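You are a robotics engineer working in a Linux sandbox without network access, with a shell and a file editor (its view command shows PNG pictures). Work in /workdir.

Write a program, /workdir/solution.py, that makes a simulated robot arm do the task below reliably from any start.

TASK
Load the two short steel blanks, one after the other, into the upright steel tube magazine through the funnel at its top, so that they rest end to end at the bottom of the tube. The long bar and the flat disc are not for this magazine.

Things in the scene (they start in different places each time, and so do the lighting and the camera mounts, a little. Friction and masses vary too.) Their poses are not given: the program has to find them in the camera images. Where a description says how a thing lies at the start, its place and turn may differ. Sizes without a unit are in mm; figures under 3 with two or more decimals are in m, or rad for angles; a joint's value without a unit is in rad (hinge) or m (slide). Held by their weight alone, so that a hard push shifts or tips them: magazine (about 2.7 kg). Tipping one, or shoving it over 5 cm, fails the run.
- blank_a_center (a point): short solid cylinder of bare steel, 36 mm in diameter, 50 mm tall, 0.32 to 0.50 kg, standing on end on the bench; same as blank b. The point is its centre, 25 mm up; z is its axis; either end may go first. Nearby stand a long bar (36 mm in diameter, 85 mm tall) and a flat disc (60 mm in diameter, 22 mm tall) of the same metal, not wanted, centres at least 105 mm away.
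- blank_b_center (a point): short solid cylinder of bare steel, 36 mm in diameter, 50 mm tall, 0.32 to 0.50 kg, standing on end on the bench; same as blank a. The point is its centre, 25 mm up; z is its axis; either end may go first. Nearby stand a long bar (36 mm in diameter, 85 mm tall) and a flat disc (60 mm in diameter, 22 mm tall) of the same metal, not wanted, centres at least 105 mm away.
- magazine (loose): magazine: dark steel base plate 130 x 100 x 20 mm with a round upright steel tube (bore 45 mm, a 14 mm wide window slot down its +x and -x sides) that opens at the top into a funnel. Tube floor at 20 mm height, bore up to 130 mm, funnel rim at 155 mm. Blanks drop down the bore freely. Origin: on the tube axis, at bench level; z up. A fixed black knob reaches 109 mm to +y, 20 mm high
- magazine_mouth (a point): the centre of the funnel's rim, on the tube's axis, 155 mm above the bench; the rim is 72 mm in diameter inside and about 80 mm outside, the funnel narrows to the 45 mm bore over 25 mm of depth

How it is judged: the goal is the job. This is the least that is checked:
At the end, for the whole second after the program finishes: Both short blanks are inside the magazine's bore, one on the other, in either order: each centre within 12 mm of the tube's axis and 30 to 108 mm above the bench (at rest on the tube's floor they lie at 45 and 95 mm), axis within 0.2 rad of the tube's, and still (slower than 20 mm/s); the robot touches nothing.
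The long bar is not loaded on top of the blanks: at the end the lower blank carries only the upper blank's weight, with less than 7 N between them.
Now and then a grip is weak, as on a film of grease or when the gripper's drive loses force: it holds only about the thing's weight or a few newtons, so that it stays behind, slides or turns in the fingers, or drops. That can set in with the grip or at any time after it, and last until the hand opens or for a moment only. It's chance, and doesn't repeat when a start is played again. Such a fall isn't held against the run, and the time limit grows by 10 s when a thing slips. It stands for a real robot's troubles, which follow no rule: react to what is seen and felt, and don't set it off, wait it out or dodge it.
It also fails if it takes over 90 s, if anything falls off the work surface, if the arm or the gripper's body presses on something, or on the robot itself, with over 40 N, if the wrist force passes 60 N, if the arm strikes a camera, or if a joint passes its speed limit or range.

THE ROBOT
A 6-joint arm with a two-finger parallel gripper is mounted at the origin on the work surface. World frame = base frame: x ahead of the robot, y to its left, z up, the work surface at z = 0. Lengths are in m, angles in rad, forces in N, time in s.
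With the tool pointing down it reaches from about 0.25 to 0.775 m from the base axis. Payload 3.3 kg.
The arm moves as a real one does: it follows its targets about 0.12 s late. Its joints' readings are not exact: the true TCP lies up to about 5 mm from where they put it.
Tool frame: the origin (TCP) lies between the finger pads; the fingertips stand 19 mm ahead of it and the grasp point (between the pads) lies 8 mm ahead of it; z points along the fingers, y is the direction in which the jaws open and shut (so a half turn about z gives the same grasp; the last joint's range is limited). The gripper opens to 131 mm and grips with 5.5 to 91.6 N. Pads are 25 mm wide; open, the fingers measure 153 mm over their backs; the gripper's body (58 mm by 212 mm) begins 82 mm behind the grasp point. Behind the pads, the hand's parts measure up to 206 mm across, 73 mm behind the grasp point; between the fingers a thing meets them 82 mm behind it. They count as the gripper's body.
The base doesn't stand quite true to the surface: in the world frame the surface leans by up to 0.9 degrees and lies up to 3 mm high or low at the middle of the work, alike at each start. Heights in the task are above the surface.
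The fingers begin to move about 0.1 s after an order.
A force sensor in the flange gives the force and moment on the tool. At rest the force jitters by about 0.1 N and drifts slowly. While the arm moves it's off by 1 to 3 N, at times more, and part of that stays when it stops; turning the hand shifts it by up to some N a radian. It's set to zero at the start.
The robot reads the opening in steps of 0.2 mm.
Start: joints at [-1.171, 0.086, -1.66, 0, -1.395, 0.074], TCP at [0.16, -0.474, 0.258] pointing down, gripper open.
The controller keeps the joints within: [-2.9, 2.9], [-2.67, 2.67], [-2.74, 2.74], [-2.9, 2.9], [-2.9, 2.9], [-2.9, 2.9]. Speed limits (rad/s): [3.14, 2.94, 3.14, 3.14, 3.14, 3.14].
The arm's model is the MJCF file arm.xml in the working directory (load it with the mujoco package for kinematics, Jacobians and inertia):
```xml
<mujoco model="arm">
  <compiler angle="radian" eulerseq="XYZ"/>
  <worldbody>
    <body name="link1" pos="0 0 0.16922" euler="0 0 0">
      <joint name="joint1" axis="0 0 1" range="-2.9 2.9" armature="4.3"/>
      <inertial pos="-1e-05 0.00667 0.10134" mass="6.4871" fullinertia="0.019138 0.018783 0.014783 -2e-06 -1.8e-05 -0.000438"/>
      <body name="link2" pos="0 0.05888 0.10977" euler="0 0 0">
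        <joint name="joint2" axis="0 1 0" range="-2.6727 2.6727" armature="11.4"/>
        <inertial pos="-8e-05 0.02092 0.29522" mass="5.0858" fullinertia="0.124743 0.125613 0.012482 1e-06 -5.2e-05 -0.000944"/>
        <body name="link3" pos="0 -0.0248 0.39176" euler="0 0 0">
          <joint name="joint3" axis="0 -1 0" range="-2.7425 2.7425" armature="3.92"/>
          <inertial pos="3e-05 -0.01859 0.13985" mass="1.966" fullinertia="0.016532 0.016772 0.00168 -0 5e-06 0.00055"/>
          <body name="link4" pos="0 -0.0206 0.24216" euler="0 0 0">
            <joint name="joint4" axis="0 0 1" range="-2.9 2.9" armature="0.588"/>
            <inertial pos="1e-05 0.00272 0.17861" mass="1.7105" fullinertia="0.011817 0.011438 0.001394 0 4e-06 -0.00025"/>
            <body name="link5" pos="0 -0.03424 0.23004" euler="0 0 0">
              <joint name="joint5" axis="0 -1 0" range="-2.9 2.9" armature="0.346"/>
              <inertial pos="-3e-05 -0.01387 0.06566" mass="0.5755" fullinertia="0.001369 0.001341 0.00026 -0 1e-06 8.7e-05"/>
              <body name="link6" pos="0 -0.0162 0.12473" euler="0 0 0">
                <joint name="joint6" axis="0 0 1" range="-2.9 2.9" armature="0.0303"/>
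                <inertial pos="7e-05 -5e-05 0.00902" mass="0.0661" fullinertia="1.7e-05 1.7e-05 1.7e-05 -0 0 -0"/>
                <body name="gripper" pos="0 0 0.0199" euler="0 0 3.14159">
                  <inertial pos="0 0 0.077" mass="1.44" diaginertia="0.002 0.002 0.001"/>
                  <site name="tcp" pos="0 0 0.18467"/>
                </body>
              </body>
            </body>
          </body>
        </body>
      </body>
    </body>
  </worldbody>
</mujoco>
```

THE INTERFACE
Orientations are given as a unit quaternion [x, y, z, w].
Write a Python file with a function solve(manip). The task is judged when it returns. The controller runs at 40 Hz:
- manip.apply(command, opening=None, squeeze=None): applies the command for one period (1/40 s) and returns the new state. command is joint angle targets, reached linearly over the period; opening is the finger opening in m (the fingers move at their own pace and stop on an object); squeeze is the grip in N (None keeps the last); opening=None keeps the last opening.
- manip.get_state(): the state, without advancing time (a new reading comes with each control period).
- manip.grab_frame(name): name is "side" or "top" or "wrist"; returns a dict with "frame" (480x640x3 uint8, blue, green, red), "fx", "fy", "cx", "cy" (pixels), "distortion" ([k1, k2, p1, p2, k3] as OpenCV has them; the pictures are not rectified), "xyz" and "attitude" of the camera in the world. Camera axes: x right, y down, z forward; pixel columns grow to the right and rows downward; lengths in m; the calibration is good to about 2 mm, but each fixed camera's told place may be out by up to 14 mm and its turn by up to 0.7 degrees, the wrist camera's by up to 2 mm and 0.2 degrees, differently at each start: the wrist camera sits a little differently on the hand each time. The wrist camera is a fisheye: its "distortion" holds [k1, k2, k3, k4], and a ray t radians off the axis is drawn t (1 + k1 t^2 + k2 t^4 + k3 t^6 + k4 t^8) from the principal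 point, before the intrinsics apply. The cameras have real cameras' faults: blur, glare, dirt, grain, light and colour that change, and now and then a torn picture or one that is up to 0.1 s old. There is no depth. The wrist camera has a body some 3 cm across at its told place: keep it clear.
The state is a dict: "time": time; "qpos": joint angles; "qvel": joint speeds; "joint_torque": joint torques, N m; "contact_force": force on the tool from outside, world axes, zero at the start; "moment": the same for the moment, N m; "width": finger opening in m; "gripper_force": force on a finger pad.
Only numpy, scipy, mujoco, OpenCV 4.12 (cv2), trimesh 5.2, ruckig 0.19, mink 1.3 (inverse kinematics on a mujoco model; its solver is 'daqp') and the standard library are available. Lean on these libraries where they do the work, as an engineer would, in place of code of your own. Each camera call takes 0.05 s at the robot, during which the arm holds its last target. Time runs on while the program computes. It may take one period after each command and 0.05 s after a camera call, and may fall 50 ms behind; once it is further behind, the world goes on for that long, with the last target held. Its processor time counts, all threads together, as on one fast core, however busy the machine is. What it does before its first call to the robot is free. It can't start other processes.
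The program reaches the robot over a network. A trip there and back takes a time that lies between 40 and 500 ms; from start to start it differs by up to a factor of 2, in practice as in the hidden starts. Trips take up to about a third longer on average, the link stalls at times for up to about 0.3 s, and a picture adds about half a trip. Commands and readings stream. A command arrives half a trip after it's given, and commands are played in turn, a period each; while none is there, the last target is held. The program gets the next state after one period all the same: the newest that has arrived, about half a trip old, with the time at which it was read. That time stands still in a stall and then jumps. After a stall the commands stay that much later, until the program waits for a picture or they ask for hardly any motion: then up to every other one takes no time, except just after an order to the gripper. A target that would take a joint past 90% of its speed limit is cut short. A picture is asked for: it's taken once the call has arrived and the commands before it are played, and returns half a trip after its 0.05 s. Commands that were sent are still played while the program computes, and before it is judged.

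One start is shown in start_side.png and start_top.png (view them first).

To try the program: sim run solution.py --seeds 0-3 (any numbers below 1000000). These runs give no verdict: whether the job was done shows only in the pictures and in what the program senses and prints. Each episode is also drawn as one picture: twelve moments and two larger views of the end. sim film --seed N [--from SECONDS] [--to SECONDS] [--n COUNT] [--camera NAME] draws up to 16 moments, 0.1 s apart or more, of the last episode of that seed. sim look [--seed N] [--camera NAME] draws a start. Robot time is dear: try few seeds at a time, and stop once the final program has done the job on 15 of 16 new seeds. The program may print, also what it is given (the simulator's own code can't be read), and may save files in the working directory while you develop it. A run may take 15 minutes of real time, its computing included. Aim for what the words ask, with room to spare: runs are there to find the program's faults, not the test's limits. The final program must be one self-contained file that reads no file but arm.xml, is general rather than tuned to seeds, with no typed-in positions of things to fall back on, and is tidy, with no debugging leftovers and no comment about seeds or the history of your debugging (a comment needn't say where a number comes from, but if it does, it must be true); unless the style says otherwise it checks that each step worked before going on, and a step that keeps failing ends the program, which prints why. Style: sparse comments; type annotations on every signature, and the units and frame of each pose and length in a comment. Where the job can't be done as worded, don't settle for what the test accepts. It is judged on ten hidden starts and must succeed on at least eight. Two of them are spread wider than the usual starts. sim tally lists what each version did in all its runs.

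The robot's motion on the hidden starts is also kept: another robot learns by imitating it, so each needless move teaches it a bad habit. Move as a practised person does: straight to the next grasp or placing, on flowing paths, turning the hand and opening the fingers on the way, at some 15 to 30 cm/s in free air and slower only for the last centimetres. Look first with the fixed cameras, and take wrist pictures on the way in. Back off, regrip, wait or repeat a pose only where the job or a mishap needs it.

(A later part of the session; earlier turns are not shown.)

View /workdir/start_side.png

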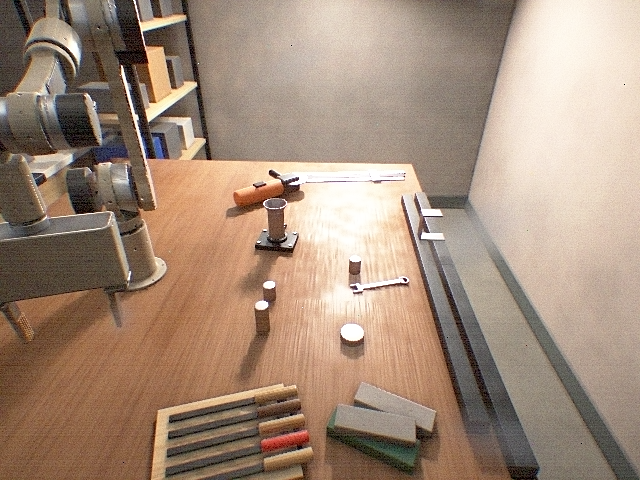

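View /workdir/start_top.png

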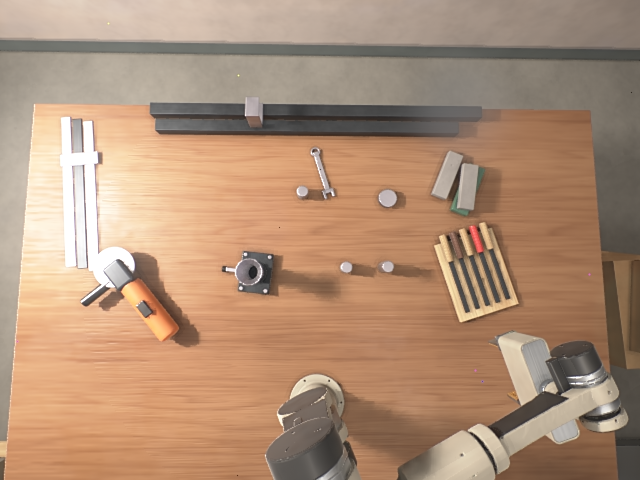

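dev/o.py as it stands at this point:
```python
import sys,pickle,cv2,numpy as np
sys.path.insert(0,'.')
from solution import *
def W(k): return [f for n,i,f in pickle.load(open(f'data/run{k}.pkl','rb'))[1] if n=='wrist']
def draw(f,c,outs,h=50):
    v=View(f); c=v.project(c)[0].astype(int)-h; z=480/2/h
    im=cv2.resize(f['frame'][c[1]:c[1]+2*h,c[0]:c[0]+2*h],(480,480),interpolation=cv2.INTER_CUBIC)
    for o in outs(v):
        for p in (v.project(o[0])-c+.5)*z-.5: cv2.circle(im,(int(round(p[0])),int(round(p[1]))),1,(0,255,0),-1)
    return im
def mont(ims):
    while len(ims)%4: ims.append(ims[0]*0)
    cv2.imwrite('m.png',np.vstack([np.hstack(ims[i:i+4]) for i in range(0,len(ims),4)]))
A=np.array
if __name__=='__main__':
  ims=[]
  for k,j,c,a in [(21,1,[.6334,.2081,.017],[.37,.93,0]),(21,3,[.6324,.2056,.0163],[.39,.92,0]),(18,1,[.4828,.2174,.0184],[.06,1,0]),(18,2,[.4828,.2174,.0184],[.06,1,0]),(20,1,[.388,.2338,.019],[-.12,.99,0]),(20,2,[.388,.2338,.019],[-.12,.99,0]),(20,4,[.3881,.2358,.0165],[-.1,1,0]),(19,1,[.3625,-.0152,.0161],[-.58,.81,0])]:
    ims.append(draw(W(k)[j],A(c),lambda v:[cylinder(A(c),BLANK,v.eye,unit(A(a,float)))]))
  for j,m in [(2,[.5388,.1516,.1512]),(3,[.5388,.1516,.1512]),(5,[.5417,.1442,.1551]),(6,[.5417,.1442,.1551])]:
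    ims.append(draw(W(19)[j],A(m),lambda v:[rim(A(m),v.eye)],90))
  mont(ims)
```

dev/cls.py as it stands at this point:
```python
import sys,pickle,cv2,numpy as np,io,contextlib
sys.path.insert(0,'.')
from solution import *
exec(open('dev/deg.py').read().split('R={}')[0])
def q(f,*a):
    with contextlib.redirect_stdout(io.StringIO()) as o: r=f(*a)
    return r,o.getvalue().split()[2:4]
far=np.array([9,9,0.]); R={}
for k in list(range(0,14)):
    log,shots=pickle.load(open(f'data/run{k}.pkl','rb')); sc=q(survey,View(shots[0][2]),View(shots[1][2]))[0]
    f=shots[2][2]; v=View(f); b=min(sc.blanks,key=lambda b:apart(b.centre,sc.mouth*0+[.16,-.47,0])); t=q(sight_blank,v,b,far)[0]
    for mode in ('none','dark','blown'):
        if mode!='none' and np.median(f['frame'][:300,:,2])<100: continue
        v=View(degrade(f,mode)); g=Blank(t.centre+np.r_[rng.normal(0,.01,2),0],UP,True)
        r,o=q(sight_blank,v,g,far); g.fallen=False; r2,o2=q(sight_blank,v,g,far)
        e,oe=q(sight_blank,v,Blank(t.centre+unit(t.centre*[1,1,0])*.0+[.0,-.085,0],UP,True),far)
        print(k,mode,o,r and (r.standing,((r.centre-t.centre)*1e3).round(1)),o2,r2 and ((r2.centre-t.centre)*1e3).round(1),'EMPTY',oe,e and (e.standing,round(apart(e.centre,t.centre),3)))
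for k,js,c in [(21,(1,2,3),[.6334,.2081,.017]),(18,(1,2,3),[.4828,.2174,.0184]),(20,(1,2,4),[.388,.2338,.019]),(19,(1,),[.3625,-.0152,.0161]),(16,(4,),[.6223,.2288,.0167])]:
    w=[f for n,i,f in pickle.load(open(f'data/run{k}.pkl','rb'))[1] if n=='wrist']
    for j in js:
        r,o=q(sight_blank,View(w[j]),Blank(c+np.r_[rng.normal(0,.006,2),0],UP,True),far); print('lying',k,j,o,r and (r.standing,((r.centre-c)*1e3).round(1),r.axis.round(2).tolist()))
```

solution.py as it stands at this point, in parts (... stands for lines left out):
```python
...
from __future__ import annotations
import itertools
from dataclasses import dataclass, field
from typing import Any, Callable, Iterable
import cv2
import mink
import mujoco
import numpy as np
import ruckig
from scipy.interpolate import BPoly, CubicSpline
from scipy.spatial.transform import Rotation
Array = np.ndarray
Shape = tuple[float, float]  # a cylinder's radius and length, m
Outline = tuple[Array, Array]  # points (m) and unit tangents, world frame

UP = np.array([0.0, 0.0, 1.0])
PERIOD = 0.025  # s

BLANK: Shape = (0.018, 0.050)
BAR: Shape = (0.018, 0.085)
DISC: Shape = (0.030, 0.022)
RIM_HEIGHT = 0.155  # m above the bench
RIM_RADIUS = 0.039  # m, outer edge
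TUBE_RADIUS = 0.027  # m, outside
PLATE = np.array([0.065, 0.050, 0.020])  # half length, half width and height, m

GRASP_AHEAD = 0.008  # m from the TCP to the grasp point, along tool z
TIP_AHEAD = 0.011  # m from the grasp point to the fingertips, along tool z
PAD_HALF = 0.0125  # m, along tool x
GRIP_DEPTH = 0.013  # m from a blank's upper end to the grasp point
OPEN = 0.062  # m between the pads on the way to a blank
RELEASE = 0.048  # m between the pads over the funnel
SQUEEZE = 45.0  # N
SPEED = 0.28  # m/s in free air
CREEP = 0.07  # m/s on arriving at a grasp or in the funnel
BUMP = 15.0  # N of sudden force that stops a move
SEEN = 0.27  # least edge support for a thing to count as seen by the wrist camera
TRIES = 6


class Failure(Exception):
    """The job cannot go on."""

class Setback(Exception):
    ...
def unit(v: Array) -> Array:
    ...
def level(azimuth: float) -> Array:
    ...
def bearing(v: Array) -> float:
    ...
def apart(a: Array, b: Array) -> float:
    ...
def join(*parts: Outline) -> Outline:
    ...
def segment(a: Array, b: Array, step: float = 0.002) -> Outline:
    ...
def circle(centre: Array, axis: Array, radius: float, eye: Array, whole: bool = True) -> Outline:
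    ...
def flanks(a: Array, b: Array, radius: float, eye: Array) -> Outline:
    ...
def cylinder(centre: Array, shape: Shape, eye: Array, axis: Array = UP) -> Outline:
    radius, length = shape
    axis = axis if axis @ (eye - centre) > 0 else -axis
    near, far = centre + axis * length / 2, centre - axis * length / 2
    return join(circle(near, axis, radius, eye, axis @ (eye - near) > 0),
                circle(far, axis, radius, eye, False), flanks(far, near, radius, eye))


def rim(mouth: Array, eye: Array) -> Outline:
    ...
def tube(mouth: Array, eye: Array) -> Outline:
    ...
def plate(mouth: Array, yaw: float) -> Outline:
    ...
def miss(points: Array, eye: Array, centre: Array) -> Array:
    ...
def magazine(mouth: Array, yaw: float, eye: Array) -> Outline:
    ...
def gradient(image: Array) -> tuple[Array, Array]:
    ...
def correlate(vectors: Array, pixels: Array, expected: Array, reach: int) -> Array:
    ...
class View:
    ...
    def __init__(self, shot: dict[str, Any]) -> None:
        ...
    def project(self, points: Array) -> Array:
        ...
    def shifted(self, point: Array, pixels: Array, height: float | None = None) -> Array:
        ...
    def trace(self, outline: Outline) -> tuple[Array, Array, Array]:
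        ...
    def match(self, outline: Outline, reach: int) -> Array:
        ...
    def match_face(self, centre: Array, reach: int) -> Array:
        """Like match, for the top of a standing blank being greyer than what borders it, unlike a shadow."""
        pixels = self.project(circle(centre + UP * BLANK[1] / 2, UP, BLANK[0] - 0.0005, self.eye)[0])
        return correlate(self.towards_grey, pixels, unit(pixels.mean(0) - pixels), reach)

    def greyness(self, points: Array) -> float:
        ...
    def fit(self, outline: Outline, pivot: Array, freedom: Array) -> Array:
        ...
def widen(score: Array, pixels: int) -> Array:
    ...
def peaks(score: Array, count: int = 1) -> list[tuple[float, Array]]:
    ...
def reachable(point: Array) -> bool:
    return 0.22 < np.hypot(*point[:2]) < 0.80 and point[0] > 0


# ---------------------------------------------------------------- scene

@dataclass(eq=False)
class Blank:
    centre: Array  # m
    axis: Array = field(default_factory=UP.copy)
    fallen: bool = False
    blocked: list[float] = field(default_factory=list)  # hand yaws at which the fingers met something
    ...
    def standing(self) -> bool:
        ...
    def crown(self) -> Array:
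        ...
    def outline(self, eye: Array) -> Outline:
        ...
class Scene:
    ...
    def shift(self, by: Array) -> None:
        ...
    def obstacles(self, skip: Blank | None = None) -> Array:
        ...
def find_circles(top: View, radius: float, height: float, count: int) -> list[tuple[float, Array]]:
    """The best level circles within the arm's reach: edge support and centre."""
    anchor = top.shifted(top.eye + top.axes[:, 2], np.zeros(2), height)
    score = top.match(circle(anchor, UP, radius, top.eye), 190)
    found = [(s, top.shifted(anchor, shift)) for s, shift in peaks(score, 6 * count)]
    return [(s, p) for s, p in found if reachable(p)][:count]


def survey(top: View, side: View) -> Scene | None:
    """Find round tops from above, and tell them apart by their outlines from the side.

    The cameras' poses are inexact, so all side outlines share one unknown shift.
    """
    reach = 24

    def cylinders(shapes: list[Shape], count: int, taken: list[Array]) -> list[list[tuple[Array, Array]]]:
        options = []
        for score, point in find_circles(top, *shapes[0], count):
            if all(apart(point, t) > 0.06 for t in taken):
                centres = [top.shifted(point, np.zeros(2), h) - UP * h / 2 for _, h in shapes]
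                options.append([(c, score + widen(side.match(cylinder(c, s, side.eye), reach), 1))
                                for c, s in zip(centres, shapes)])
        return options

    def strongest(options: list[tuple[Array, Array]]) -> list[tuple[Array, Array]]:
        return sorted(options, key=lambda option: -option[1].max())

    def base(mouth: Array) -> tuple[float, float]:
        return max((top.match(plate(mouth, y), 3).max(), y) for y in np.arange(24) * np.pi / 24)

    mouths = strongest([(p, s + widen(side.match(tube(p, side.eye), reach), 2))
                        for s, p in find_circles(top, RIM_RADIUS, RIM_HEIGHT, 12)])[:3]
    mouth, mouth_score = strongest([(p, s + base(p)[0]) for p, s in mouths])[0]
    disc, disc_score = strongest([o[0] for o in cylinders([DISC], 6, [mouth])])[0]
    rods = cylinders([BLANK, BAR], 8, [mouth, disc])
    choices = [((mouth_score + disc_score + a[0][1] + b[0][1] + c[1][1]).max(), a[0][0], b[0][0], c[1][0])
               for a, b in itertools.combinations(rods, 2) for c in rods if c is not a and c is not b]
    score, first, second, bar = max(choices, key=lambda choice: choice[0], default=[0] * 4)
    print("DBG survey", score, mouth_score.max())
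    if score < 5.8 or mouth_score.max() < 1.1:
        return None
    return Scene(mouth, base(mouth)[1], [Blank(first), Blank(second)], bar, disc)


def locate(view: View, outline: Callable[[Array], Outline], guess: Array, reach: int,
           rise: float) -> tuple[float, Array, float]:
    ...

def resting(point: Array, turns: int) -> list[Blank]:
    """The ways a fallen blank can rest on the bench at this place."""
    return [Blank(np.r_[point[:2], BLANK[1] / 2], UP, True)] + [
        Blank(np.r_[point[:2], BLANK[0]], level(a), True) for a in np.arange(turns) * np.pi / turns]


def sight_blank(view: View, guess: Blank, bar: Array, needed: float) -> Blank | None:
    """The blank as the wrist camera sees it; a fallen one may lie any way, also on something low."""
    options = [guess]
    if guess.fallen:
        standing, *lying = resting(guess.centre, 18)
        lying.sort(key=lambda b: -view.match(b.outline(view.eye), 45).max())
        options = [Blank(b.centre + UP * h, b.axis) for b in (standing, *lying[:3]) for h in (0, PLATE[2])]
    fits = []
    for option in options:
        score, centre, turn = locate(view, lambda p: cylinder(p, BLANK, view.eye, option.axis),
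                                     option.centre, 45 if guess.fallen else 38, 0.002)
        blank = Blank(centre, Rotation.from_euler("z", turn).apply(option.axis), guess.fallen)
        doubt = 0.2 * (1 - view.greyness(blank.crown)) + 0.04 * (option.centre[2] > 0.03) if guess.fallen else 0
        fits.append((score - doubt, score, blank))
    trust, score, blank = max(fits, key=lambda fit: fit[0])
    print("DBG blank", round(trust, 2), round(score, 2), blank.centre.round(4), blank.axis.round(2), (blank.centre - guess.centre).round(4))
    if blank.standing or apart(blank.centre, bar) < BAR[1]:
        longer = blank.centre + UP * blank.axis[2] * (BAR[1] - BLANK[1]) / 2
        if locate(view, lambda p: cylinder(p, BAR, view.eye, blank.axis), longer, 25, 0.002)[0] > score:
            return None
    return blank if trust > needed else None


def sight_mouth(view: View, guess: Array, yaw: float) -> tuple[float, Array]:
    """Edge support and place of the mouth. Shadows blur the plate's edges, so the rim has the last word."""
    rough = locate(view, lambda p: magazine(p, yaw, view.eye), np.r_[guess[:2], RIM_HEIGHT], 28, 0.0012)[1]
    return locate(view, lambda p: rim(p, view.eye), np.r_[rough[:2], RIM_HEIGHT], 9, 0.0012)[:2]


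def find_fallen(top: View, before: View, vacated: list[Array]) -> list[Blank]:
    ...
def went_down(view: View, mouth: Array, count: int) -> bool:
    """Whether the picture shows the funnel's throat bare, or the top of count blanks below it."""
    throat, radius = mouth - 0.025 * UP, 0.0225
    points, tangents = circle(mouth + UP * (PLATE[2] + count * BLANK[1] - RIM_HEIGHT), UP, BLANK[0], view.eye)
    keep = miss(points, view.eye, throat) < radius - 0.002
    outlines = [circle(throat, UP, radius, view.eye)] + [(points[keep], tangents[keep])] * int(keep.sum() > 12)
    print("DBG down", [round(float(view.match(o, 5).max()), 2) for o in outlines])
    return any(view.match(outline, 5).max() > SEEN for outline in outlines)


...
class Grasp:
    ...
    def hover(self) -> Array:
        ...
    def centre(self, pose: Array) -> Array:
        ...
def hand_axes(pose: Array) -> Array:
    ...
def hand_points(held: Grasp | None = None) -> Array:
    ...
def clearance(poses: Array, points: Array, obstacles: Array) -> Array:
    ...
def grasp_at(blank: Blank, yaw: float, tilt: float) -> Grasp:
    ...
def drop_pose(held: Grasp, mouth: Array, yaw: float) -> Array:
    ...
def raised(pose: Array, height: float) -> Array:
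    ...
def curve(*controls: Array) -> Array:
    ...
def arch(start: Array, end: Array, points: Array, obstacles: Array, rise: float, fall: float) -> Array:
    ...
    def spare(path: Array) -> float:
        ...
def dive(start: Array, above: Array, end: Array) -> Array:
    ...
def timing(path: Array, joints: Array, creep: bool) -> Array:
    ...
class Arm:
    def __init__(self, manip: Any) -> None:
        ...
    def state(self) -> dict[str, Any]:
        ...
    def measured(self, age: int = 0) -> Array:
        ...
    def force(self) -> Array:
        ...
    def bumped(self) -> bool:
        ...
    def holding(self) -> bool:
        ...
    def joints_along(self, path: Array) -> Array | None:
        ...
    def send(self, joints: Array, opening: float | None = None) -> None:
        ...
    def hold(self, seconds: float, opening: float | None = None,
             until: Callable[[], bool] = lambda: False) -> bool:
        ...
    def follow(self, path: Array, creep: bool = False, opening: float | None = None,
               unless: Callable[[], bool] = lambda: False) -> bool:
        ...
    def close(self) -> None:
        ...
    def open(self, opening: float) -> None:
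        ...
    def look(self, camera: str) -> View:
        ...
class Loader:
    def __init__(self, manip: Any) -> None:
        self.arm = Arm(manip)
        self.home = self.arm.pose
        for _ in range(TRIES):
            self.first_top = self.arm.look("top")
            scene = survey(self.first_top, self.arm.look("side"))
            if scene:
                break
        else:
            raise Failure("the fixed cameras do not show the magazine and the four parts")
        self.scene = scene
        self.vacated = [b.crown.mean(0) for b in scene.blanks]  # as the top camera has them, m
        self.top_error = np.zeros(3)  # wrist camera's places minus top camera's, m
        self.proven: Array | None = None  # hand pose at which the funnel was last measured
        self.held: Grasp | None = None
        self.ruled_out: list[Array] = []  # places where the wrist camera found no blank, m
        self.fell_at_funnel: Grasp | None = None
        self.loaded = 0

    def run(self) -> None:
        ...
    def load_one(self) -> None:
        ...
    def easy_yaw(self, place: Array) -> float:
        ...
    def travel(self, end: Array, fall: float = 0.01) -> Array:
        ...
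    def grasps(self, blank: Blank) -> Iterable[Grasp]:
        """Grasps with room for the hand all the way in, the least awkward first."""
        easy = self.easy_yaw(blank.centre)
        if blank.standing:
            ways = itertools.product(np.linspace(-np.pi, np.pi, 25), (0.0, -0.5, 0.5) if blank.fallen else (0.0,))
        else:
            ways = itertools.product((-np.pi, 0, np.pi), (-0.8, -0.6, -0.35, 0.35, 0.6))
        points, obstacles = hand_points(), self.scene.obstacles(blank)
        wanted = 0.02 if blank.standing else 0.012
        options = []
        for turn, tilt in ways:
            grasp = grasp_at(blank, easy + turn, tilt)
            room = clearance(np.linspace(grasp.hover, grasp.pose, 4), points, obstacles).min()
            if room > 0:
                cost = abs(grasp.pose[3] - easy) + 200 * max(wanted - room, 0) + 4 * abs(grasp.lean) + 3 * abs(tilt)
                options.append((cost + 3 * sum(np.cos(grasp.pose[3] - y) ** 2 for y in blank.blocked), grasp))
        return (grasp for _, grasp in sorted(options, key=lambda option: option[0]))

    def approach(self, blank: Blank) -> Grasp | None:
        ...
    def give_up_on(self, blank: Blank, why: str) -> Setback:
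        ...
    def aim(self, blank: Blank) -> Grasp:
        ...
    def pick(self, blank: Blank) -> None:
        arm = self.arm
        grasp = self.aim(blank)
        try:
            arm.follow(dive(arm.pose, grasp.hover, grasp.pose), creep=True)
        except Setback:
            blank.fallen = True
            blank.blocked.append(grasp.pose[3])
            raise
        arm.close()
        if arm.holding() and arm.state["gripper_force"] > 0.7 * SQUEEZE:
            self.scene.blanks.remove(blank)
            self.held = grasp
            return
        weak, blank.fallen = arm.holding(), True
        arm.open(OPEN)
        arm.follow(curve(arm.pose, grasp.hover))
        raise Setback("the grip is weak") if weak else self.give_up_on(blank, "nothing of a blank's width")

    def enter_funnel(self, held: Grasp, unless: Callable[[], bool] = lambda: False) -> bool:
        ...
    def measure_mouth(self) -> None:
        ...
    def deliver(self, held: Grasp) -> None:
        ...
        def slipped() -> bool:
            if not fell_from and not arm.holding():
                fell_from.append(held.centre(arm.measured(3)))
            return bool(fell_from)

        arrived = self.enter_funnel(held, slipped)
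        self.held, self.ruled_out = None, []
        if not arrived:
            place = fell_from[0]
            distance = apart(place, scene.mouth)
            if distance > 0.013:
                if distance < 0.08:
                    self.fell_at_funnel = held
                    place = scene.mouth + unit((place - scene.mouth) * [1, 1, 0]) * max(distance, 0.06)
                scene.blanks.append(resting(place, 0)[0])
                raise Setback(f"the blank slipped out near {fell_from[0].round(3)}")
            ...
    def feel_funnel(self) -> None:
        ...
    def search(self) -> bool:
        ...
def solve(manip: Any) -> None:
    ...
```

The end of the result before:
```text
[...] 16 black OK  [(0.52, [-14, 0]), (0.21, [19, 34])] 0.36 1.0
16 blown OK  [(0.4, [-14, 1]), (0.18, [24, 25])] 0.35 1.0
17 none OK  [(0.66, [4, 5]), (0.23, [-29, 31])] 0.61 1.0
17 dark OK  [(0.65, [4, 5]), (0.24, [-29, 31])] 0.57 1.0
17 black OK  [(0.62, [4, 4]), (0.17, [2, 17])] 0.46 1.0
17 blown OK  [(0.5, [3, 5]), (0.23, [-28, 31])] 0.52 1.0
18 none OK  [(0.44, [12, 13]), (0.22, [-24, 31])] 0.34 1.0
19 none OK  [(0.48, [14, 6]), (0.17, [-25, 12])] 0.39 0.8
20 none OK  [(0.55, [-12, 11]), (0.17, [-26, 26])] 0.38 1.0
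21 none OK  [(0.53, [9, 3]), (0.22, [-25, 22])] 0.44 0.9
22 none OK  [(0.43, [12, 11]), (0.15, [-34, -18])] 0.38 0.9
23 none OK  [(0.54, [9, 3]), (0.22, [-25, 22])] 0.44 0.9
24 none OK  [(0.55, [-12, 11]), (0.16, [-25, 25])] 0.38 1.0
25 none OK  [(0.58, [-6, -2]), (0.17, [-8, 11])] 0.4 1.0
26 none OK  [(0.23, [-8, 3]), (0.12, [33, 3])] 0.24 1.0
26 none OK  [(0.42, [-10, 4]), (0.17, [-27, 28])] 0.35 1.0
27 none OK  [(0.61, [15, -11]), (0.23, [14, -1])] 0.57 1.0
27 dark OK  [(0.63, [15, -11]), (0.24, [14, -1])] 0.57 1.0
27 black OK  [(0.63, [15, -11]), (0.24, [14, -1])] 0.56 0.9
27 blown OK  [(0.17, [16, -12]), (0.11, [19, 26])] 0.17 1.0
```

```bash
cd /workdir; python - <<'E'
s=open('solution.py').read()
def rep(a,b):
    global s
    assert s.count(a)==1,(s.count(a),a)
    s=s.replace(a,b)
def between(a,b,new):
    global s
    i=s.index(a); j=s.index(b,i); s=s[:i]+new+s[j:]
rep("SQUEEZE = 45.0","SQUEEZE = 35.0"); rep("OPEN = 0.062","OPEN = 0.064")
rep("SEEN = 0.27  # least edge support for","SEEN = 0.29  # least support for")
rep('''Like match, for the top of a standing blank being greyer than what borders it, unlike a shadow."""
        pixels = self.project(circle(centre + UP * BLANK[1] / 2, UP,''','''Like match, for a blank's or the bar's level top being greyer than its border, unlike a shadow."""
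        pixels = self.project(circle(centre, UP,''')
rep("def survey(top: View, side: View) -> Scene | None:","def survey(top: View, side: View, needed: float) -> Scene | None:")
between("    mouth, mouth_score = strongest","    rods = ",'''    if not mouths:
        return None
    mouth, mouth_score = strongest([(p, s + base(p)[0]) for p, s in mouths])[0]
    discs = strongest([option[0] for option in cylinders([DISC], 6, [mouth])])
    if not discs:
        return None
    disc, disc_score = discs[0]
''')
rep("if score < 5.8 or mouth_score.max() < 1.1:","if score < needed or mouth_score.max() < needed / 5.5:")
rep('''        for _ in range(TRIES):
            self.first_top = self.arm.look("top")
            scene = survey(self.first_top, self.arm.look("side"))''','''        for needed in (6.2, 6.0, 5.7, 5.4, 5.2):
            self.first_top = self.arm.look("top")
            scene = survey(self.first_top, self.arm.look("side"), needed)''')
between("def sight_blank(","def sight_mouth(",'''def sight_standing(view: View, guess: Array, shape: Shape) -> tuple[float, Array]:
    """Support for, and centre of, an upright blank or bar near the guessed centre."""
    def outline(centre: Array) -> Outline:
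        return cylinder(centre, shape, view.eye)

    def support(centre: Array, reach: int) -> Array:
        return (view.match(outline(centre), reach) + view.match_face(centre + UP * shape[1] / 2, reach)) / 2

    rough = view.shifted(guess, peaks(support(guess, 40))[0][1])
    centre = locate(view, outline, rough, 3, 0.002)[1]
    return float(support(centre, 1).max()), centre


def sight_lying(view: View, guess: Blank, bar: Array) -> tuple[float, Blank]:
    """Support for, and pose of, a blank on its side near the guess; none if it may be the toppled bar."""
    score, centre, turn = locate(view, lambda p: cylinder(p, BLANK, view.eye, guess.axis), guess.centre, 45, 0.002)
    blank = Blank(centre, Rotation.from_euler("z", turn).apply(guess.axis))
    if apart(centre, bar) < BAR[1] and score < locate(
            view, lambda p: cylinder(p, BAR, view.eye, blank.axis), centre, 25, 0.002)[0]:
        return 0.0, blank
    return score - 0.2 * (1 - view.greyness(blank.crown)), blank


def sight_blank(view: View, guess: Blank, scene: Scene) -> Blank | None:
    """The blank as the wrist camera sees it; a fallen one may lie any way, also on the base plate."""
    standing, *lying = resting(guess.centre, 18 if guess.fallen else 0)
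    lying.sort(key=lambda b: -view.match(b.outline(view.eye), 45).max())
    on_plate = guess.fallen and apart(guess.centre, scene.mouth) < 0.1
    fits = []
    for lift in (0 * UP, PLATE[2] * UP)[:1 + on_plate]:
        score, centre = sight_standing(view, standing.centre + lift, BLANK)
        fits += [(score, Blank(centre)), *(sight_lying(view, Blank(b.centre + lift, b.axis), scene.bar) for b in lying[:3])]
    others = [scene.disc, *(b.centre for b in scene.blanks if b is not guess)]
    print("DBG blank", [(round(s, 2), b.centre.round(4).tolist(), b.axis.round(1).tolist()) for s, b in sorted(fits, key=lambda f: -f[0])[:2]], guess.centre.round(4))
    fits = [(score, b) for score, b in fits if score > SEEN and all(apart(b.centre, o) > 0.03 for o in others)]
    return max(fits, key=lambda fit: fit[0])[1] if fits else None


''')
rep("RIM_HEIGHT], 28, 0.0012)[1]","RIM_HEIGHT], 34, 0.0012)[1]")
between("    def aim(","    def pick(",'''    def sight(self, blank: Blank) -> Blank | None:
        for _ in range(3):
            view = self.arm.look("wrist")
            seen = sight_blank(view, blank, self.scene)
            score, bar = sight_standing(view, np.r_[blank.centre[:2], BAR[1] / 2], BAR)
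            if not blank.fallen and score > (sight_standing(view, seen.centre, BLANK)[0] if seen else 0.4):
                blank.centre[:2], self.scene.bar = self.scene.bar[:2], bar
                raise Setback("that is the long bar")
            if seen:
                return seen
        return None

    def aim(self, blank: Blank) -> Grasp:
        """Bring the open hand over the blank and measure it with the wrist camera."""
        for _ in range(3):
            planned = self.approach(blank)
            if planned is None:
                raise self.give_up_on(blank, "no room for the hand")
            seen = self.sight(blank)
            if seen is None and blank.fallen:
                break
            if seen is None:
                blank.bad_yaws.append(planned.pose[3])
                continue
            if not self.top_error.any() and not blank.fallen:
                self.top_error = (seen.centre - blank.centre) * [1, 1, 0]
                self.scene.shift(self.top_error)
            as_expected = abs(seen.axis @ blank.axis) > 0.9
            blank.centre, blank.axis = seen.centre, seen.axis
            grasp = grasp_at(blank, *planned.pose[3:])
            way_in = dive(self.arm.pose, grasp.hover, grasp.pose)
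            if as_expected and clearance(way_in, hand_points(), self.scene.obstacles(blank)).min() > 0:
                return grasp
        raise self.give_up_on(blank, "no blank in view and free to be taken")

''')
s=s.replace("blank.blocked","blank.bad_yaws")
rep("blocked: list[float] = field(default_factory=list)  # hand yaws at which the fingers met something","bad_yaws: list[float] = field(default_factory=list)  # where the hand met something or saw only glare")
open('solution.py','w').write(s)
E
cat > dev/cls.py <<'E'
import sys,pickle,cv2,numpy as np,io,contextlib,time
sys.path.insert(0,'.')
from solution import *
far=np.array([9,9,0.]); rng=np.random.default_rng(0); sc0=Scene(far,0,[],far,far)
def W(k): return [f for n,i,f in pickle.load(open(f'data/run{k}.pkl','rb'))[1] if n=='wrist']
for k,js,c in [(21,(1,2,3),[.6334,.2081,.017]),(18,(1,2,3),[.4828,.2174,.0184]),(20,(1,2,4),[.388,.2338,.019]),(19,(1,),[.3625,-.0152,.0161]),(16,(4,),[.6223,.2288,.0167]),(26,(0,1,2,3,4),[.5255,-.1866,.025]),(0,(0,3),[.463,.047,.025]),(25,(5,7),[.643,-.002,.018])]:
    w=W(k)
    for j in js:
        print(k,j,end=' '); sight_blank(View(w[j]),Blank(c+np.r_[rng.normal(0,.006,2),0],UP,True),sc0)
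for k in range(0,28,2):
    log,shots=pickle.load(open(f'data/run{k}.pkl','rb'))
    with contextlib.redirect_stdout(io.StringIO()): sc=survey(View(shots[0][2]),View(shots[1][2]),5)
    v=View(shots[2][2]); b=min(sc.blanks,key=lambda b:apart(b.centre,np.array([.16,-.47])))
    print(k,[round(sight_standing(v,np.r_[p[:2],S[1]/2],S)[0],2) for p in (b.centre,sc.bar) for S in (BLANK,BAR)])
E
python dev/cls.py
```

```text
21 1 DBG blank [(0.4, [0.6333, 0.2081, 0.0169], [0.4, 0.9, 0.0]), (0.28, [0.6331, 0.2078, 0.0163], [0.4, 0.9, 0.0])] [0.6342 0.2073 0.017 ]
21 2 DBG blank [(0.43, [0.6333, 0.2081, 0.0168], [0.4, 0.9, 0.0]), (0.29, [0.633, 0.2078, 0.0162], [0.4, 0.9, 0.0])] [0.6372 0.2087 0.017 ]
21 3 DBG blank [(0.42, [0.6324, 0.2055, 0.0163], [0.4, 0.9, 0.0]), (0.3, [0.6323, 0.2054, 0.0162], [0.4, 0.9, 0.0])] [0.6302 0.2103 0.017 ]
18 1 DBG blank [(0.16, [0.4818, 0.193, 0.0183], [0.0, 1.0, 0.0]), (0.13, [0.518, 0.2055, 0.0245], [0.0, 0.0, 1.0])] [0.4906 0.2231 0.0184]
18 2 DBG blank [(0.37, [0.4828, 0.2175, 0.0183], [0.1, 1.0, 0.0]), (0.31, [0.4828, 0.2177, 0.0181], [0.1, 1.0, 0.0])] [0.4786 0.2098 0.0184]
18 3 DBG blank [(0.36, [0.4827, 0.2178, 0.0178], [0.1, 1.0, 0.0]), (0.31, [0.4827, 0.2179, 0.0176], [0.1, 1.0, 0.0])] [0.4791 0.2176 0.0184]
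20 1 DBG blank [(0.34, [0.3874, 0.2354, 0.0185], [-0.1, 1.0, 0.0]), (0.33, [0.3874, 0.2354, 0.0181], [-0.1, 1.0, 0.0])] [0.374  0.2325 0.019 ]
20 2 DBG blank [(0.42, [0.3882, 0.2338, 0.019], [-0.1, 1.0, 0.0]), (0.36, [0.3881, 0.2337, 0.0186], [-0.1, 1.0, 0.0])] [0.3805 0.2294 0.019 ]
20 4 DBG blank [(0.32, [0.3881, 0.2359, 0.0164], [-0.1, 1.0, 0.0]), (0.15, [0.3894, 0.2212, 0.0253], [0.0, 0.0, 1.0])] [0.3847 0.2319 0.019 ]
19 1 DBG blank [(0.32, [0.3624, -0.0151, 0.0161], [-0.6, 0.8, 0.0]), (0.17, [0.3497, -0.0169, 0.0246], [0.0, 0.0, 1.0])] [ 0.365  -0.0089  0.0161]
16 4 DBG blank [(0.45, [0.6223, 0.2289, 0.0167], [-0.7, 0.7, 0.0]), (0.35, [0.6208, 0.2269, 0.0175], [-0.6, 0.8, 0.0])] [0.6215 0.237  0.0167]
26 0 DBG blank [(0.25, [0.5299, -0.1895, 0.0242], [0.0, 0.0, 1.0]), (0.1, [0.4893, -0.1097, 0.018], [0.9, 0.5, 0.0])] [ 0.5215 -0.1845  0.025 ]
26 1 DBG blank [(0.42, [0.5302, -0.1885, 0.0242], [0.0, 0.0, 1.0]), (0.16, [0.5405, -0.2283, 0.0174], [0.0, 1.0, 0.0])] [ 0.5309 -0.186   0.025 ]
26 2 DBG blank [(0.35, [0.526, -0.1872, 0.0242], [0.0, 0.0, 1.0]), (0.33, [0.5111, -0.1786, 0.0178], [0.8, 0.5, 0.0])] [ 0.521  -0.1921  0.025 ]
26 3 DBG blank [(0.68, [0.5253, -0.1868, 0.0232], [0.0, 0.0, 1.0]), (0.24, [0.5256, -0.187, 0.0179], [0.8, 0.6, 0.0])] [ 0.5228 -0.1853  0.025 ]
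26 4 DBG blank [(0.66, [0.5255, -0.1866, 0.0217], [0.0, 0.0, 1.0]), (0.12, [0.451, -0.1945, 0.0181], [-0.2, 1.0, 0.0])] [ 0.5194 -0.1879  0.025 ]
0 0 DBG blank [(0.58, [0.4626, 0.0448, 0.0239], [0.0, 0.0, 1.0]), (0.3, [0.4603, 0.0479, 0.0181], [-0.3, 0.9, 0.0])] [0.462  0.0502 0.025 ]
0 3 DBG blank [(0.52, [0.4632, 0.0473, 0.0246], [0.0, 0.0, 1.0]), (0.1, [0.4148, 0.0818, 0.0179], [-0.1, 1.0, 0.0])] [0.4643 0.0491 0.025 ]
25 5 DBG blank [(0.41, [0.6431, -0.0017, 0.0168], [-0.5, 0.9, 0.0]), (0.36, [0.6374, 0.0046, 0.0251], [0.0, 0.0, 1.0])] [ 0.6391 -0.0028  0.018 ]
25 7 DBG blank [(0.37, [0.6379, 0.0081, 0.0248], [0.0, 0.0, 1.0]), (0.32, [0.6434, -0.0023, 0.018], [-0.5, 0.9, 0.0])] [0.6477 0.007  0.018 ]
0 [0.44, 0.23, 0.53, 0.53]
2 [0.61, 0.26, 0.49, 0.64]
4 [0.57, 0.25, 0.09, 0.13]
6 [0.64, 0.27, 0.27, 0.12]
8 [0.68, 0.25, 0.58, 0.66]
10 [0.62, 0.28, 0.57, 0.58]
12 [0.63, 0.25, 0.12, 0.12]
14 [0.63, 0.32, 0.13, 0.12]
16 [0.64, 0.29, 0.12, 0.1]
18 [0.51, 0.22, 0.32, 0.48]
20 [0.63, 0.22, 0.53, 0.63]
22 [0.51, 0.21, 0.25, 0.43]
24 [0.63, 0.24, 0.52, 0.63]
26 [0.26, 0.16, 0.29, 0.26]
```

```bash
cd /workdir; python - <<'E'
s=open('solution.py').read()
def rep(a,b):
    global s
    assert s.count(a)==1,(s.count(a),a)
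    s=s.replace(a,b)
def between(a,b,new):
    global s
    i=s.index(a); j=s.index(b,i); s=s[:i]+new+s[j:]
rep('''scene: Scene) -> Blank | None:
    """The blank as the wrist camera sees it; a fallen one may lie any way, also on the base plate."""''','''scene: Scene) -> tuple[float, Blank]:
    """Support for, and pose of, the blank; a fallen one may lie any way, also on the base plate."""''')
between("    on_plate = ","def sight_mouth",'''    by_plate = guess.fallen and apart(guess.centre, scene.mouth) < 0.1
    fits = []
    for height in (0.0, PLATE[2]) if by_plate else (0.0,):
        score, centre = sight_standing(view, standing.centre + height * UP, BLANK)
        fits.append((score, Blank(centre)))
        fits += [sight_lying(view, Blank(b.centre + height * UP, b.axis), scene.bar) for b in lying[:3]]
    others = [scene.bar, scene.disc, *(b.centre for b in scene.blanks if b is not guess)]
    fits = [(score, b) for score, b in fits if all(apart(b.centre, other) > 0.03 for other in others)]
    return max(fits, key=lambda fit: fit[0], default=(0.0, guess))


''')
between("            seen = sight_blank(view","        return None\n\n    def aim",'''            score, seen = sight_blank(view, blank, self.scene)
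            as_bar, bar = sight_standing(view, np.r_[blank.centre[:2], BAR[1] / 2], BAR)
            print("DBG blank", round(score, 2), round(as_bar, 2), seen.centre.round(4), seen.axis.round(2), (seen.centre - blank.centre).round(4))
            if not blank.fallen and as_bar > max(score, 0.4):
                blank.centre[:2], self.scene.bar = self.scene.bar[:2], bar
                raise Setback("that is the long bar")
            if score > SEEN:
                return seen
''')
open('solution.py','w').write(s)
E
cat > dev/swap.py <<'E'

_init=Loader.__init__
def _i(self,m):
    _init(self,m); sc=self.scene; b=min(sc.blanks,key=lambda b:apart(b.centre,self.home)); t=b.centre[:2].copy(); b.centre[:2]=sc.bar[:2]; sc.bar[:2]=t
Loader.__init__=_i
E
cat solution.py dev/rec.py dev/swap.py > dev/try.py; sim run dev/try.py --seeds 25 | cut -c1-250
cat solution.py dev/rec.py > dev/try.py; sim run dev/try.py --seeds 23 | cut -c1-250
sed -e 's/_D\[.r.\]={0.*/_D["r"]=.040/' -e '/tok.*close/d' -e 's/print(.FORCED.,_D\[.r.\]); return .040/print("FORCED"); return .040/' dev/fdrop.py > dev/fdrop2.py
cat > dev/jam.py <<'E'

_dp=drop_pose
_J={}
_deliver=Loader.deliver
def _jam(self,held):
    if _J: return _deliver(self,held)
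    _J['x']=1; arm=self.arm
    real=self.enter_funnel
    def ef(held,unless=lambda:False):
        self.enter_funnel=real
        d=_dp(held,self.scene.mouth,self.easy_yaw(self.scene.mouth)); h=raised(d,.058)+np.r_[-.058*level(d[3]+np.pi/2),0,0]
        arm.follow(self.travel(h)); arm.hold(.2); self.measure_mouth()
        d=raised(_dp(held,self.scene.mouth,d[3]),.05)+np.r_[-.025*level(d[3]+np.pi/2),0,0]
        arm.follow(curve(arm.pose,d)); arm.hold(.3); arm.hold(.25,.04); arm.hold(1,0.0,unless); return False
    self.enter_funnel=ef
    return _deliver(self,held)
Loader.deliver=_jam
E
cat solution.py dev/rec.py dev/jam.py > dev/try.py; sim run dev/try.py --seeds 26 | cut -c1-250
```

```text
seed 25: ran (17.27 s, 0.07 s of it while the program computed)
  peaks (forces smoothed over 0.04 s; joint_speed as a share of its limit): {'wrist_N': 9.68, 'joint_speed': 0.27}
  printed:
    DBG survey 7.161555 1.5547644
    DBG blank 0.56 0.54 [ 0.6035 -0.2189  0.0249] [0. 0. 1.] [ 0.0017  0.0061 -0.0001]
    DBG mouth 0.65 [0.4984 0.1232 0.1524] [ 0.0049 -0.0011 -0.0026]
    DBG down [0.52, 0.12]
    blank 1 is loaded
    DBG blank 0.62 0.22 [ 0.4728 -0.0212  0.0241] [0. 0. 1.] [ 0.0035 -0.0019 -0.0009]
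    DBG down [0.39, 0.18]
    blank 2 is loaded
    saved run 28
seed 25 drawn, picture: /workdir/pics/film_45_25.png
1 run
seed 23: ran (19.22 s, 0.08 s of it while the program computed)
  peaks (forces smoothed over 0.04 s; joint_speed as a share of its limit): {'wrist_N': 7.31, 'joint_speed': 0.17}
  printed:
    DBG survey 6.927374 1.494391
    DBG blank 0.28 0.16 [ 0.53   -0.1894  0.0243] [0. 0. 1.] [-0.0011  0.0091 -0.0007]
    DBG blank 0.42 0.23 [ 0.5302 -0.1885  0.0241] [0. 0. 1.] [-0.0009  0.01   -0.0009]
    DBG mouth 0.43 [0.5526 0.2794 0.1547] [-0.0055 -0.0048 -0.0003]
    DBG down [0.56, 0.39]
    blank 1 is loaded
    DBG blank 0.22 0.23 [ 0.6164 -0.116   0.0244] [0. 0. 1.] [-0.0014 -0.002  -0.0006]
    DBG blank 0.39 0.21 [ 0.6167 -0.1145  0.0247] [0. 0. 1.] [-0.0011 -0.0005 -0.0003]
    DBG down [0.51, 0.27]
    blank 2 is loaded
    saved run 29
seed 23 drawn, picture: /workdir/pics/film_46_23.png
1 run
seed 26: ran (31.65 s, 0.68 s of it while the program computed)
  peaks (forces smoothed over 0.04 s; joint_speed as a share of its limit): {'wrist_N': 7.19, 'joint_speed': 0.56}
  printed:
    DBG survey 6.3586826 1.6741717
    DBG blank 0.61 0.26 [ 0.394  -0.1873  0.0244] [0. 0. 1.] [ 0.0128 -0.0075 -0.0006]
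    DBG mouth 0.6 [0.5665 0.2682 0.1523] [-0.0058  0.007  -0.0027]
    the blank slipped out near [0.577 0.246 0.207]
    DBG blank 0.27 0.31 [0.5441 0.2212 0.0183] [0.96 0.26 0.  ] [-0.0481  0.0072 -0.0067]
    DBG blank 0.26 0.25 [0.5453 0.219  0.0183] [0.93 0.38 0.  ] [-0.0469  0.005  -0.0067]
    DBG blank 0.26 0.29 [0.5453 0.2208 0.0174] [0.93 0.37 0.  ] [-0.0469  0.0068 -0.0076]
    no blank in view and free to be taken near [0.592 0.214 0.025]
    DBG fallen [(0.89, [0.571, -0.303, 0.025], [0.0, 0.0, 1.0]), (0.41, [0.138, -0.563, 0.018], [-0.9, 0.5, 0.0]), (0.35, [0.434, -0.077, 0.025], [0.0, 0.0, 1.0]), (0.34, [0.405, -0.161, 0.025], [0.0, 0.0, 1.0])]
    DBG fallen [(0.89, [0.571, -0.303, 0.025], [0.0, 0.0, 1.0]), (0.38, [0.134, -0.569, 0.018], [-0.9, 0.5, 0.0]), (0.35, [0.434, -0.077, 0.025], [0.0, 0.0, 1.0]), (0.35, [0.405, -0.161, 0.025], [0.0, 0.0, 1.0])]
    DBG mouth 0.58 [0.5664 0.2679 0.1522] [-0.0001 -0.0002 -0.0001]
    blank 1 is loaded
    DBG blank 0.6 0.3 [ 0.5828 -0.3039  0.0241] [0. 0. 1.] [ 0.005   0.0029 -0.0009]
    DBG down [0.49, 0.53]
    blank 2 is loaded
    saved run 30
seed 26 drawn, picture: /workdir/pics/film_47_26.png
1 run
```

```bash
cd /workdir; python - <<'E'
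import sys; sys.path.insert(0,'dev')
from o import *
f=W(28)[0]; v=View(f); g=A([.6035,-.2189,.025]); s,c=sight_standing(v,g,BLANK); s2,c2=sight_standing(v,np.r_[g[:2],.0425],BAR); print(s,c,s2,c2)
ims=[draw(f,c,lambda v:[cylinder(c,BLANK,v.eye)],40),draw(f,c,lambda v:[cylinder(c2,BAR,v.eye)],40)]
for f in W(28)[2:]+W(30)[1:]: ims.append(cv2.resize(f['frame'][100:340,200:440],(480,480)))
mont(ims)
E
```

View /workdir/m.png

```text
0.5550493001937866 [ 0.60350248 -0.21880542  0.02488833] 0.5442270040512085 [ 0.60979787 -0.22405478  0.04103162]
```

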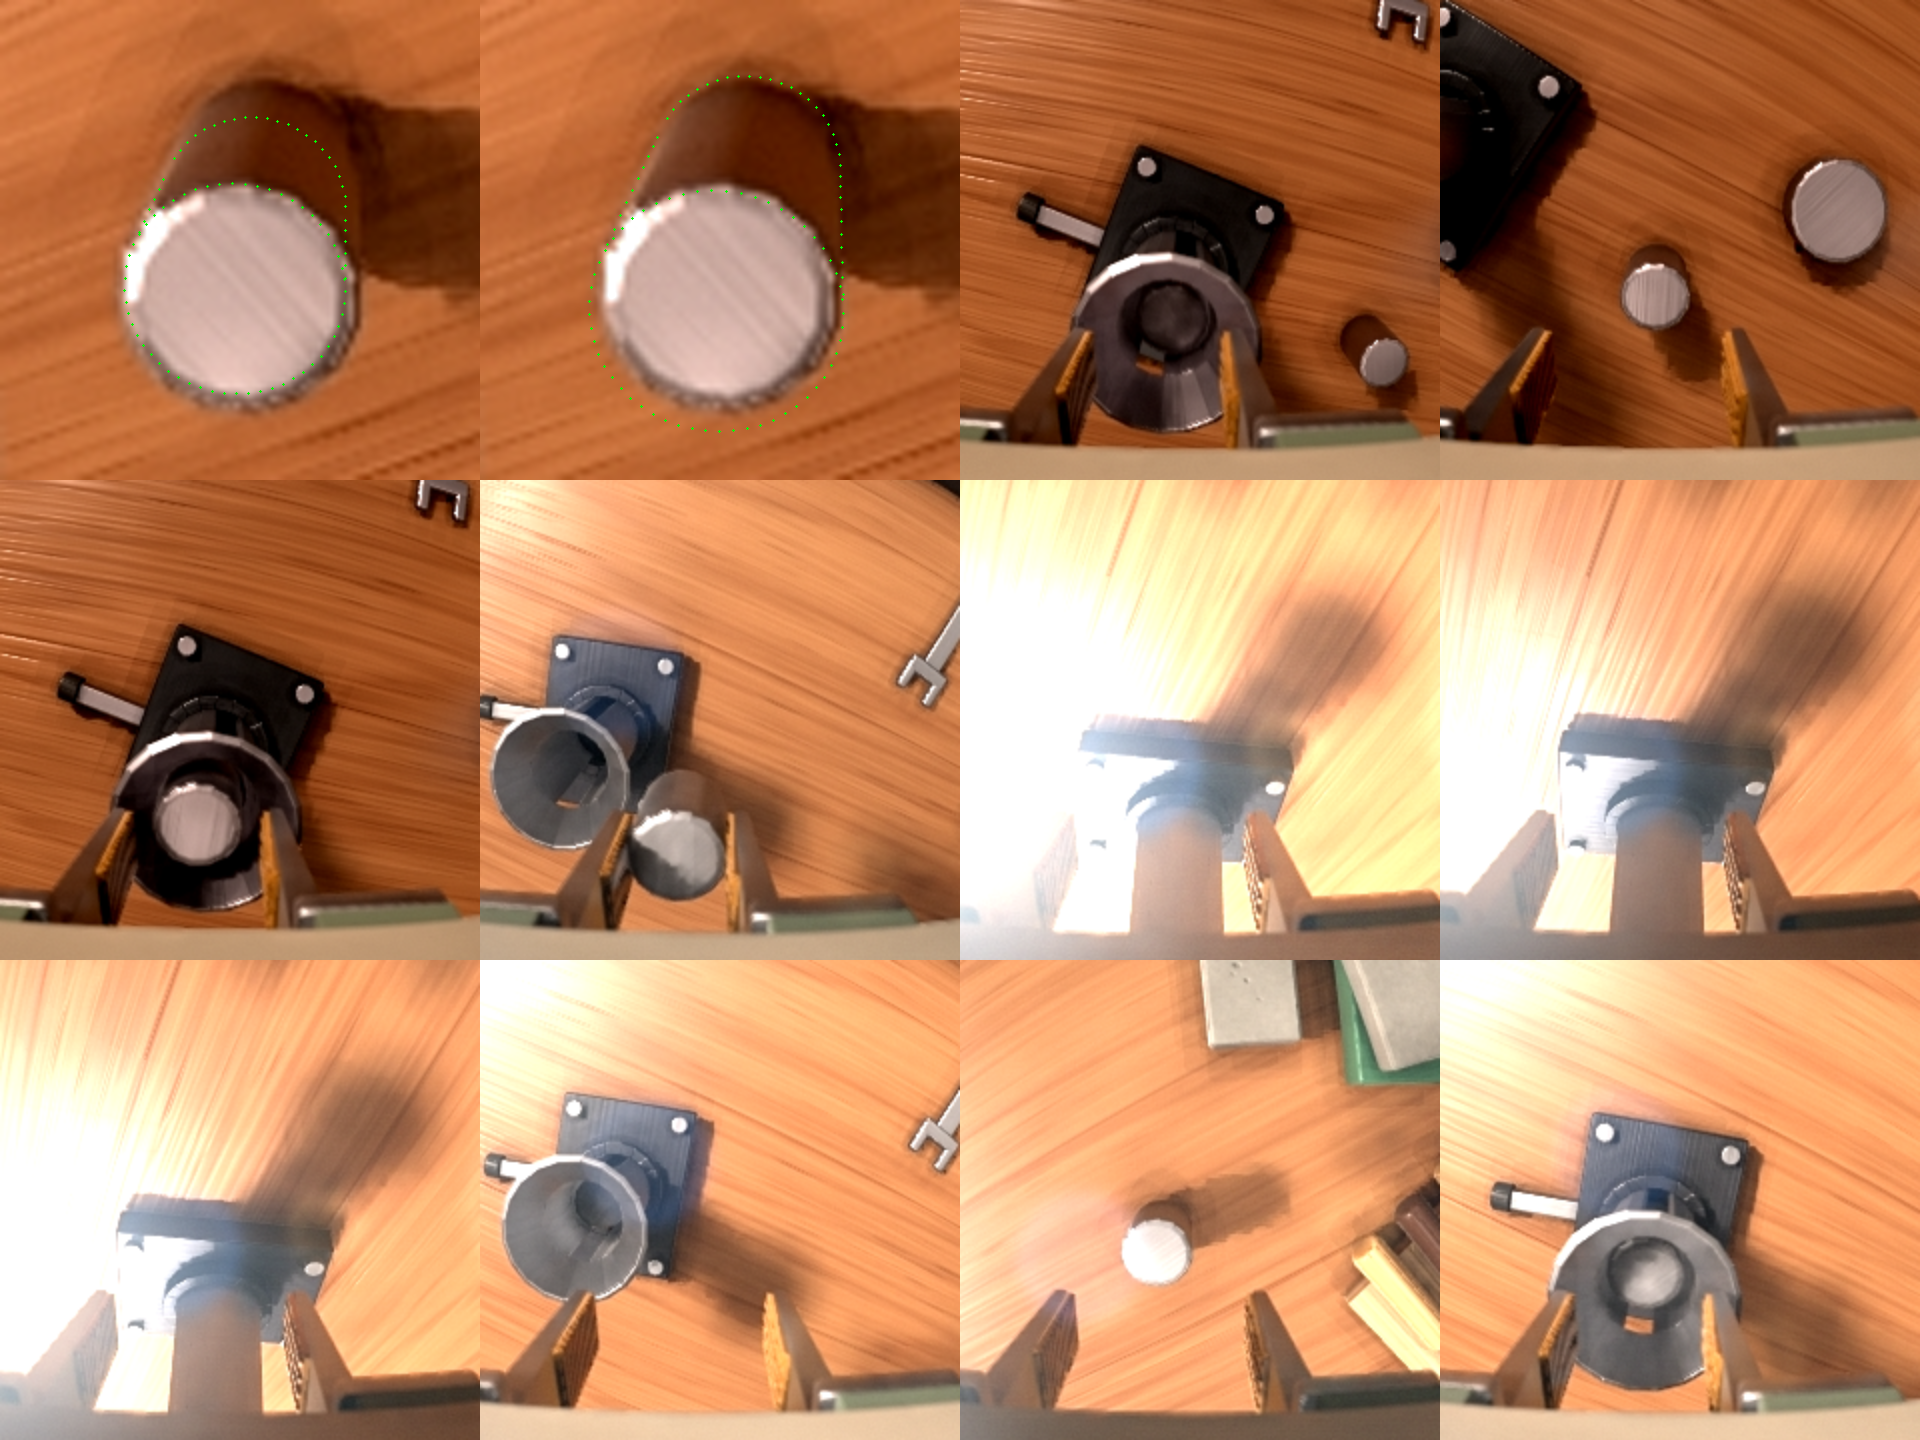

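```bash
cd /workdir; python - <<'E'
s=open('solution.py').read()
def rep(a,b):
    global s
    assert s.count(a)==1,(s.count(a),a)
    s=s.replace(a,b)
rep("RIM_HEIGHT = ","CHAMFER = 0.001  # m by which a cylinder's end face looks smaller than its radius\nRIM_HEIGHT = ")
rep("circle(near, axis, radius, eye,","circle(near, axis, radius - CHAMFER, eye,")
rep("BLANK[0] - 0.0005","BLANK[0] - CHAMFER")
rep("RIM_HEIGHT), UP, BLANK[0], view.eye)","RIM_HEIGHT), UP,\n                              BLANK[0] - CHAMFER, view.eye)")
rep('''                if distance < 0.08:
                    self.fell_at_funnel = held
                    place = scene.mouth + unit((place - scene.mouth) * [1, 1, 0]) * max(distance, 0.06)
                scene.blanks.append(resting(place, 0)[0])
                raise Setback(f"the blank slipped out near {fell_from[0].round(3)}")''','''                self.fell_at_funnel = held if distance < 0.08 else None
                if distance > 0.05:
                    scene.blanks.append(resting(place, 0)[0])
                raise Setback(f"the blank slipped out near {place.round(3)}")''')
open('solution.py','w').write(s)
E
cat > dev/bar.py <<'E'
import sys,pickle,cv2,numpy as np,io,contextlib,time
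sys.path.insert(0,'.')
from solution import *
for k in range(31):
    log,shots=pickle.load(open(f'data/run{k}.pkl','rb'))
    with contextlib.redirect_stdout(io.StringIO()) as o: sc=survey(View(shots[0][2]),View(shots[1][2]),5)
    v=View(shots[2][2]); b=min(sc.blanks,key=lambda b:apart(b.centre,v.eye)); 
    R=[sight_standing(v,np.r_[p[:2],S[1]/2],S) for p in (b.centre,sc.bar) for S in (BLANK,BAR)]
    print(k,o.getvalue().split()[2:],[round(r[0],2) for r in R],R[0][1].round(4),round(apart(sc.bar,v.eye),2))
E
python dev/bar.py
```

```text
0 ['6.921954', '1.6780676'] [0.54, 0.24, 0.46, 0.62] [ 0.4738 -0.1159  0.0248] 0.11
1 ['7.2195826', '1.5294027'] [0.53, 0.28, 0.35, 0.52] [ 0.4378 -0.3271  0.0245] 0.37
2 ['6.7933145', '1.69927'] [0.64, 0.3, 0.46, 0.7] [ 0.5484 -0.2848  0.0242] 0.15
3 ['6.983647', '1.599067'] [0.66, 0.31, 0.4, 0.68] [ 0.5378 -0.1828  0.0236] 0.03
4 ['7.107993', '1.5639445'] [0.64, 0.26, 0.14, 0.13] [ 0.4835 -0.2193  0.0239] 0.27
5 ['7.0009937', '1.5533972'] [0.65, 0.25, 0.22, 0.19] [ 0.4954 -0.061   0.0234] 0.17
6 ['7.1731005', '1.5625331'] [0.7, 0.29, 0.25, 0.12] [ 0.5909 -0.1383  0.0257] 0.16
7 ['7.302328', '1.5877277'] [0.58, 0.3, 0.08, 0.11] [ 0.5948 -0.1213  0.0267] 0.22
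8 ['7.3522053', '1.676351'] [0.69, 0.27, 0.52, 0.69] [ 0.3448 -0.2736  0.0245] 0.24
9 ['6.512378', '1.3459978'] [0.64, 0.29, 0.48, 0.64] [ 0.5185 -0.1871  0.023 ] 0.03
10 ['7.2994995', '1.6375692'] [0.67, 0.27, 0.47, 0.65] [ 0.3954 -0.2876  0.0239] 0.16
11 ['7.287137', '1.5585334'] [0.62, 0.24, 0.5, 0.61] [ 0.6432 -0.1297  0.0236] 0.18
12 ['7.196295', '1.3979019'] [0.67, 0.29, 0.14, 0.14] [ 0.4016 -0.329   0.0241] 0.35
13 ['7.065915', '1.4425192'] [0.71, 0.32, 0.08, 0.07] [ 0.6216 -0.3462  0.0234] 0.3
14 ['7.214534', '1.5450162'] [0.73, 0.28, 0.1, 0.13] [ 0.6694 -0.1544  0.0223] 0.23
15 ['7.1701784', '1.7193125'] [0.63, 0.27, 0.28, 0.63] [ 0.5455 -0.1783  0.024 ] 0.11
16 ['6.78833', '1.32302'] [0.68, 0.34, 0.1, 0.11] [ 0.6448 -0.2658  0.0236] 0.33
17 ['7.4293413', '1.5671668'] [0.68, 0.37, 0.43, 0.65] [ 0.4134 -0.0724  0.024 ] 0.1
18 ['6.660545', '1.367278'] [0.59, 0.26, 0.27, 0.5] [0.4429 0.0049 0.0234] 0.25
19 ['6.9217076', '1.6922332'] [0.53, 0.19, 0.57, 0.59] [ 0.6268 -0.2872  0.0253] 0.25
20 ['7.20871', '1.6333199'] [0.67, 0.27, 0.48, 0.63] [ 0.4086 -0.2969  0.0228] 0.33
21 ['6.7326903', '1.6246238'] [0.62, 0.25, 0.38, 0.54] [ 0.5585 -0.2238  0.024 ] 0.12
22 ['6.660545', '1.367278'] [0.58, 0.24, 0.18, 0.43] [0.4429 0.0048 0.0235] 0.25
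23 ['6.7326903', '1.6246238'] [0.61, 0.24, 0.39, 0.53] [ 0.5584 -0.2238  0.024 ] 0.12
24 ['7.20871', '1.6333199'] [0.67, 0.26, 0.47, 0.63] [ 0.4086 -0.297   0.0229] 0.33
25 ['7.5307126', '1.6816607'] [0.65, 0.32, 0.17, 0.14] [ 0.5045 -0.3134  0.0222] 0.18
26 ['7.0006437', '1.494391'] [0.3, 0.15, 0.29, 0.28] [ 0.5315 -0.1895  0.0246] 0.02
27 ['6.8905916', '1.6676245'] [0.64, 0.33, 0.54, 0.65] [ 0.6415 -0.0753  0.0242] 0.2
28 ['7.148585', '1.5547644'] [0.09, 0.03, 0.48, 0.62] [ 0.445  -0.249   0.0249] 0.08
29 ['7.0006437', '1.494391'] [0.31, 0.18, 0.3, 0.28] [ 0.5313 -0.1895  0.0246] 0.02
30 ['6.359518', '1.6741717'] [0.66, 0.29, 0.41, 0.7] [ 0.3953 -0.1871  0.024 ] 0.15
```

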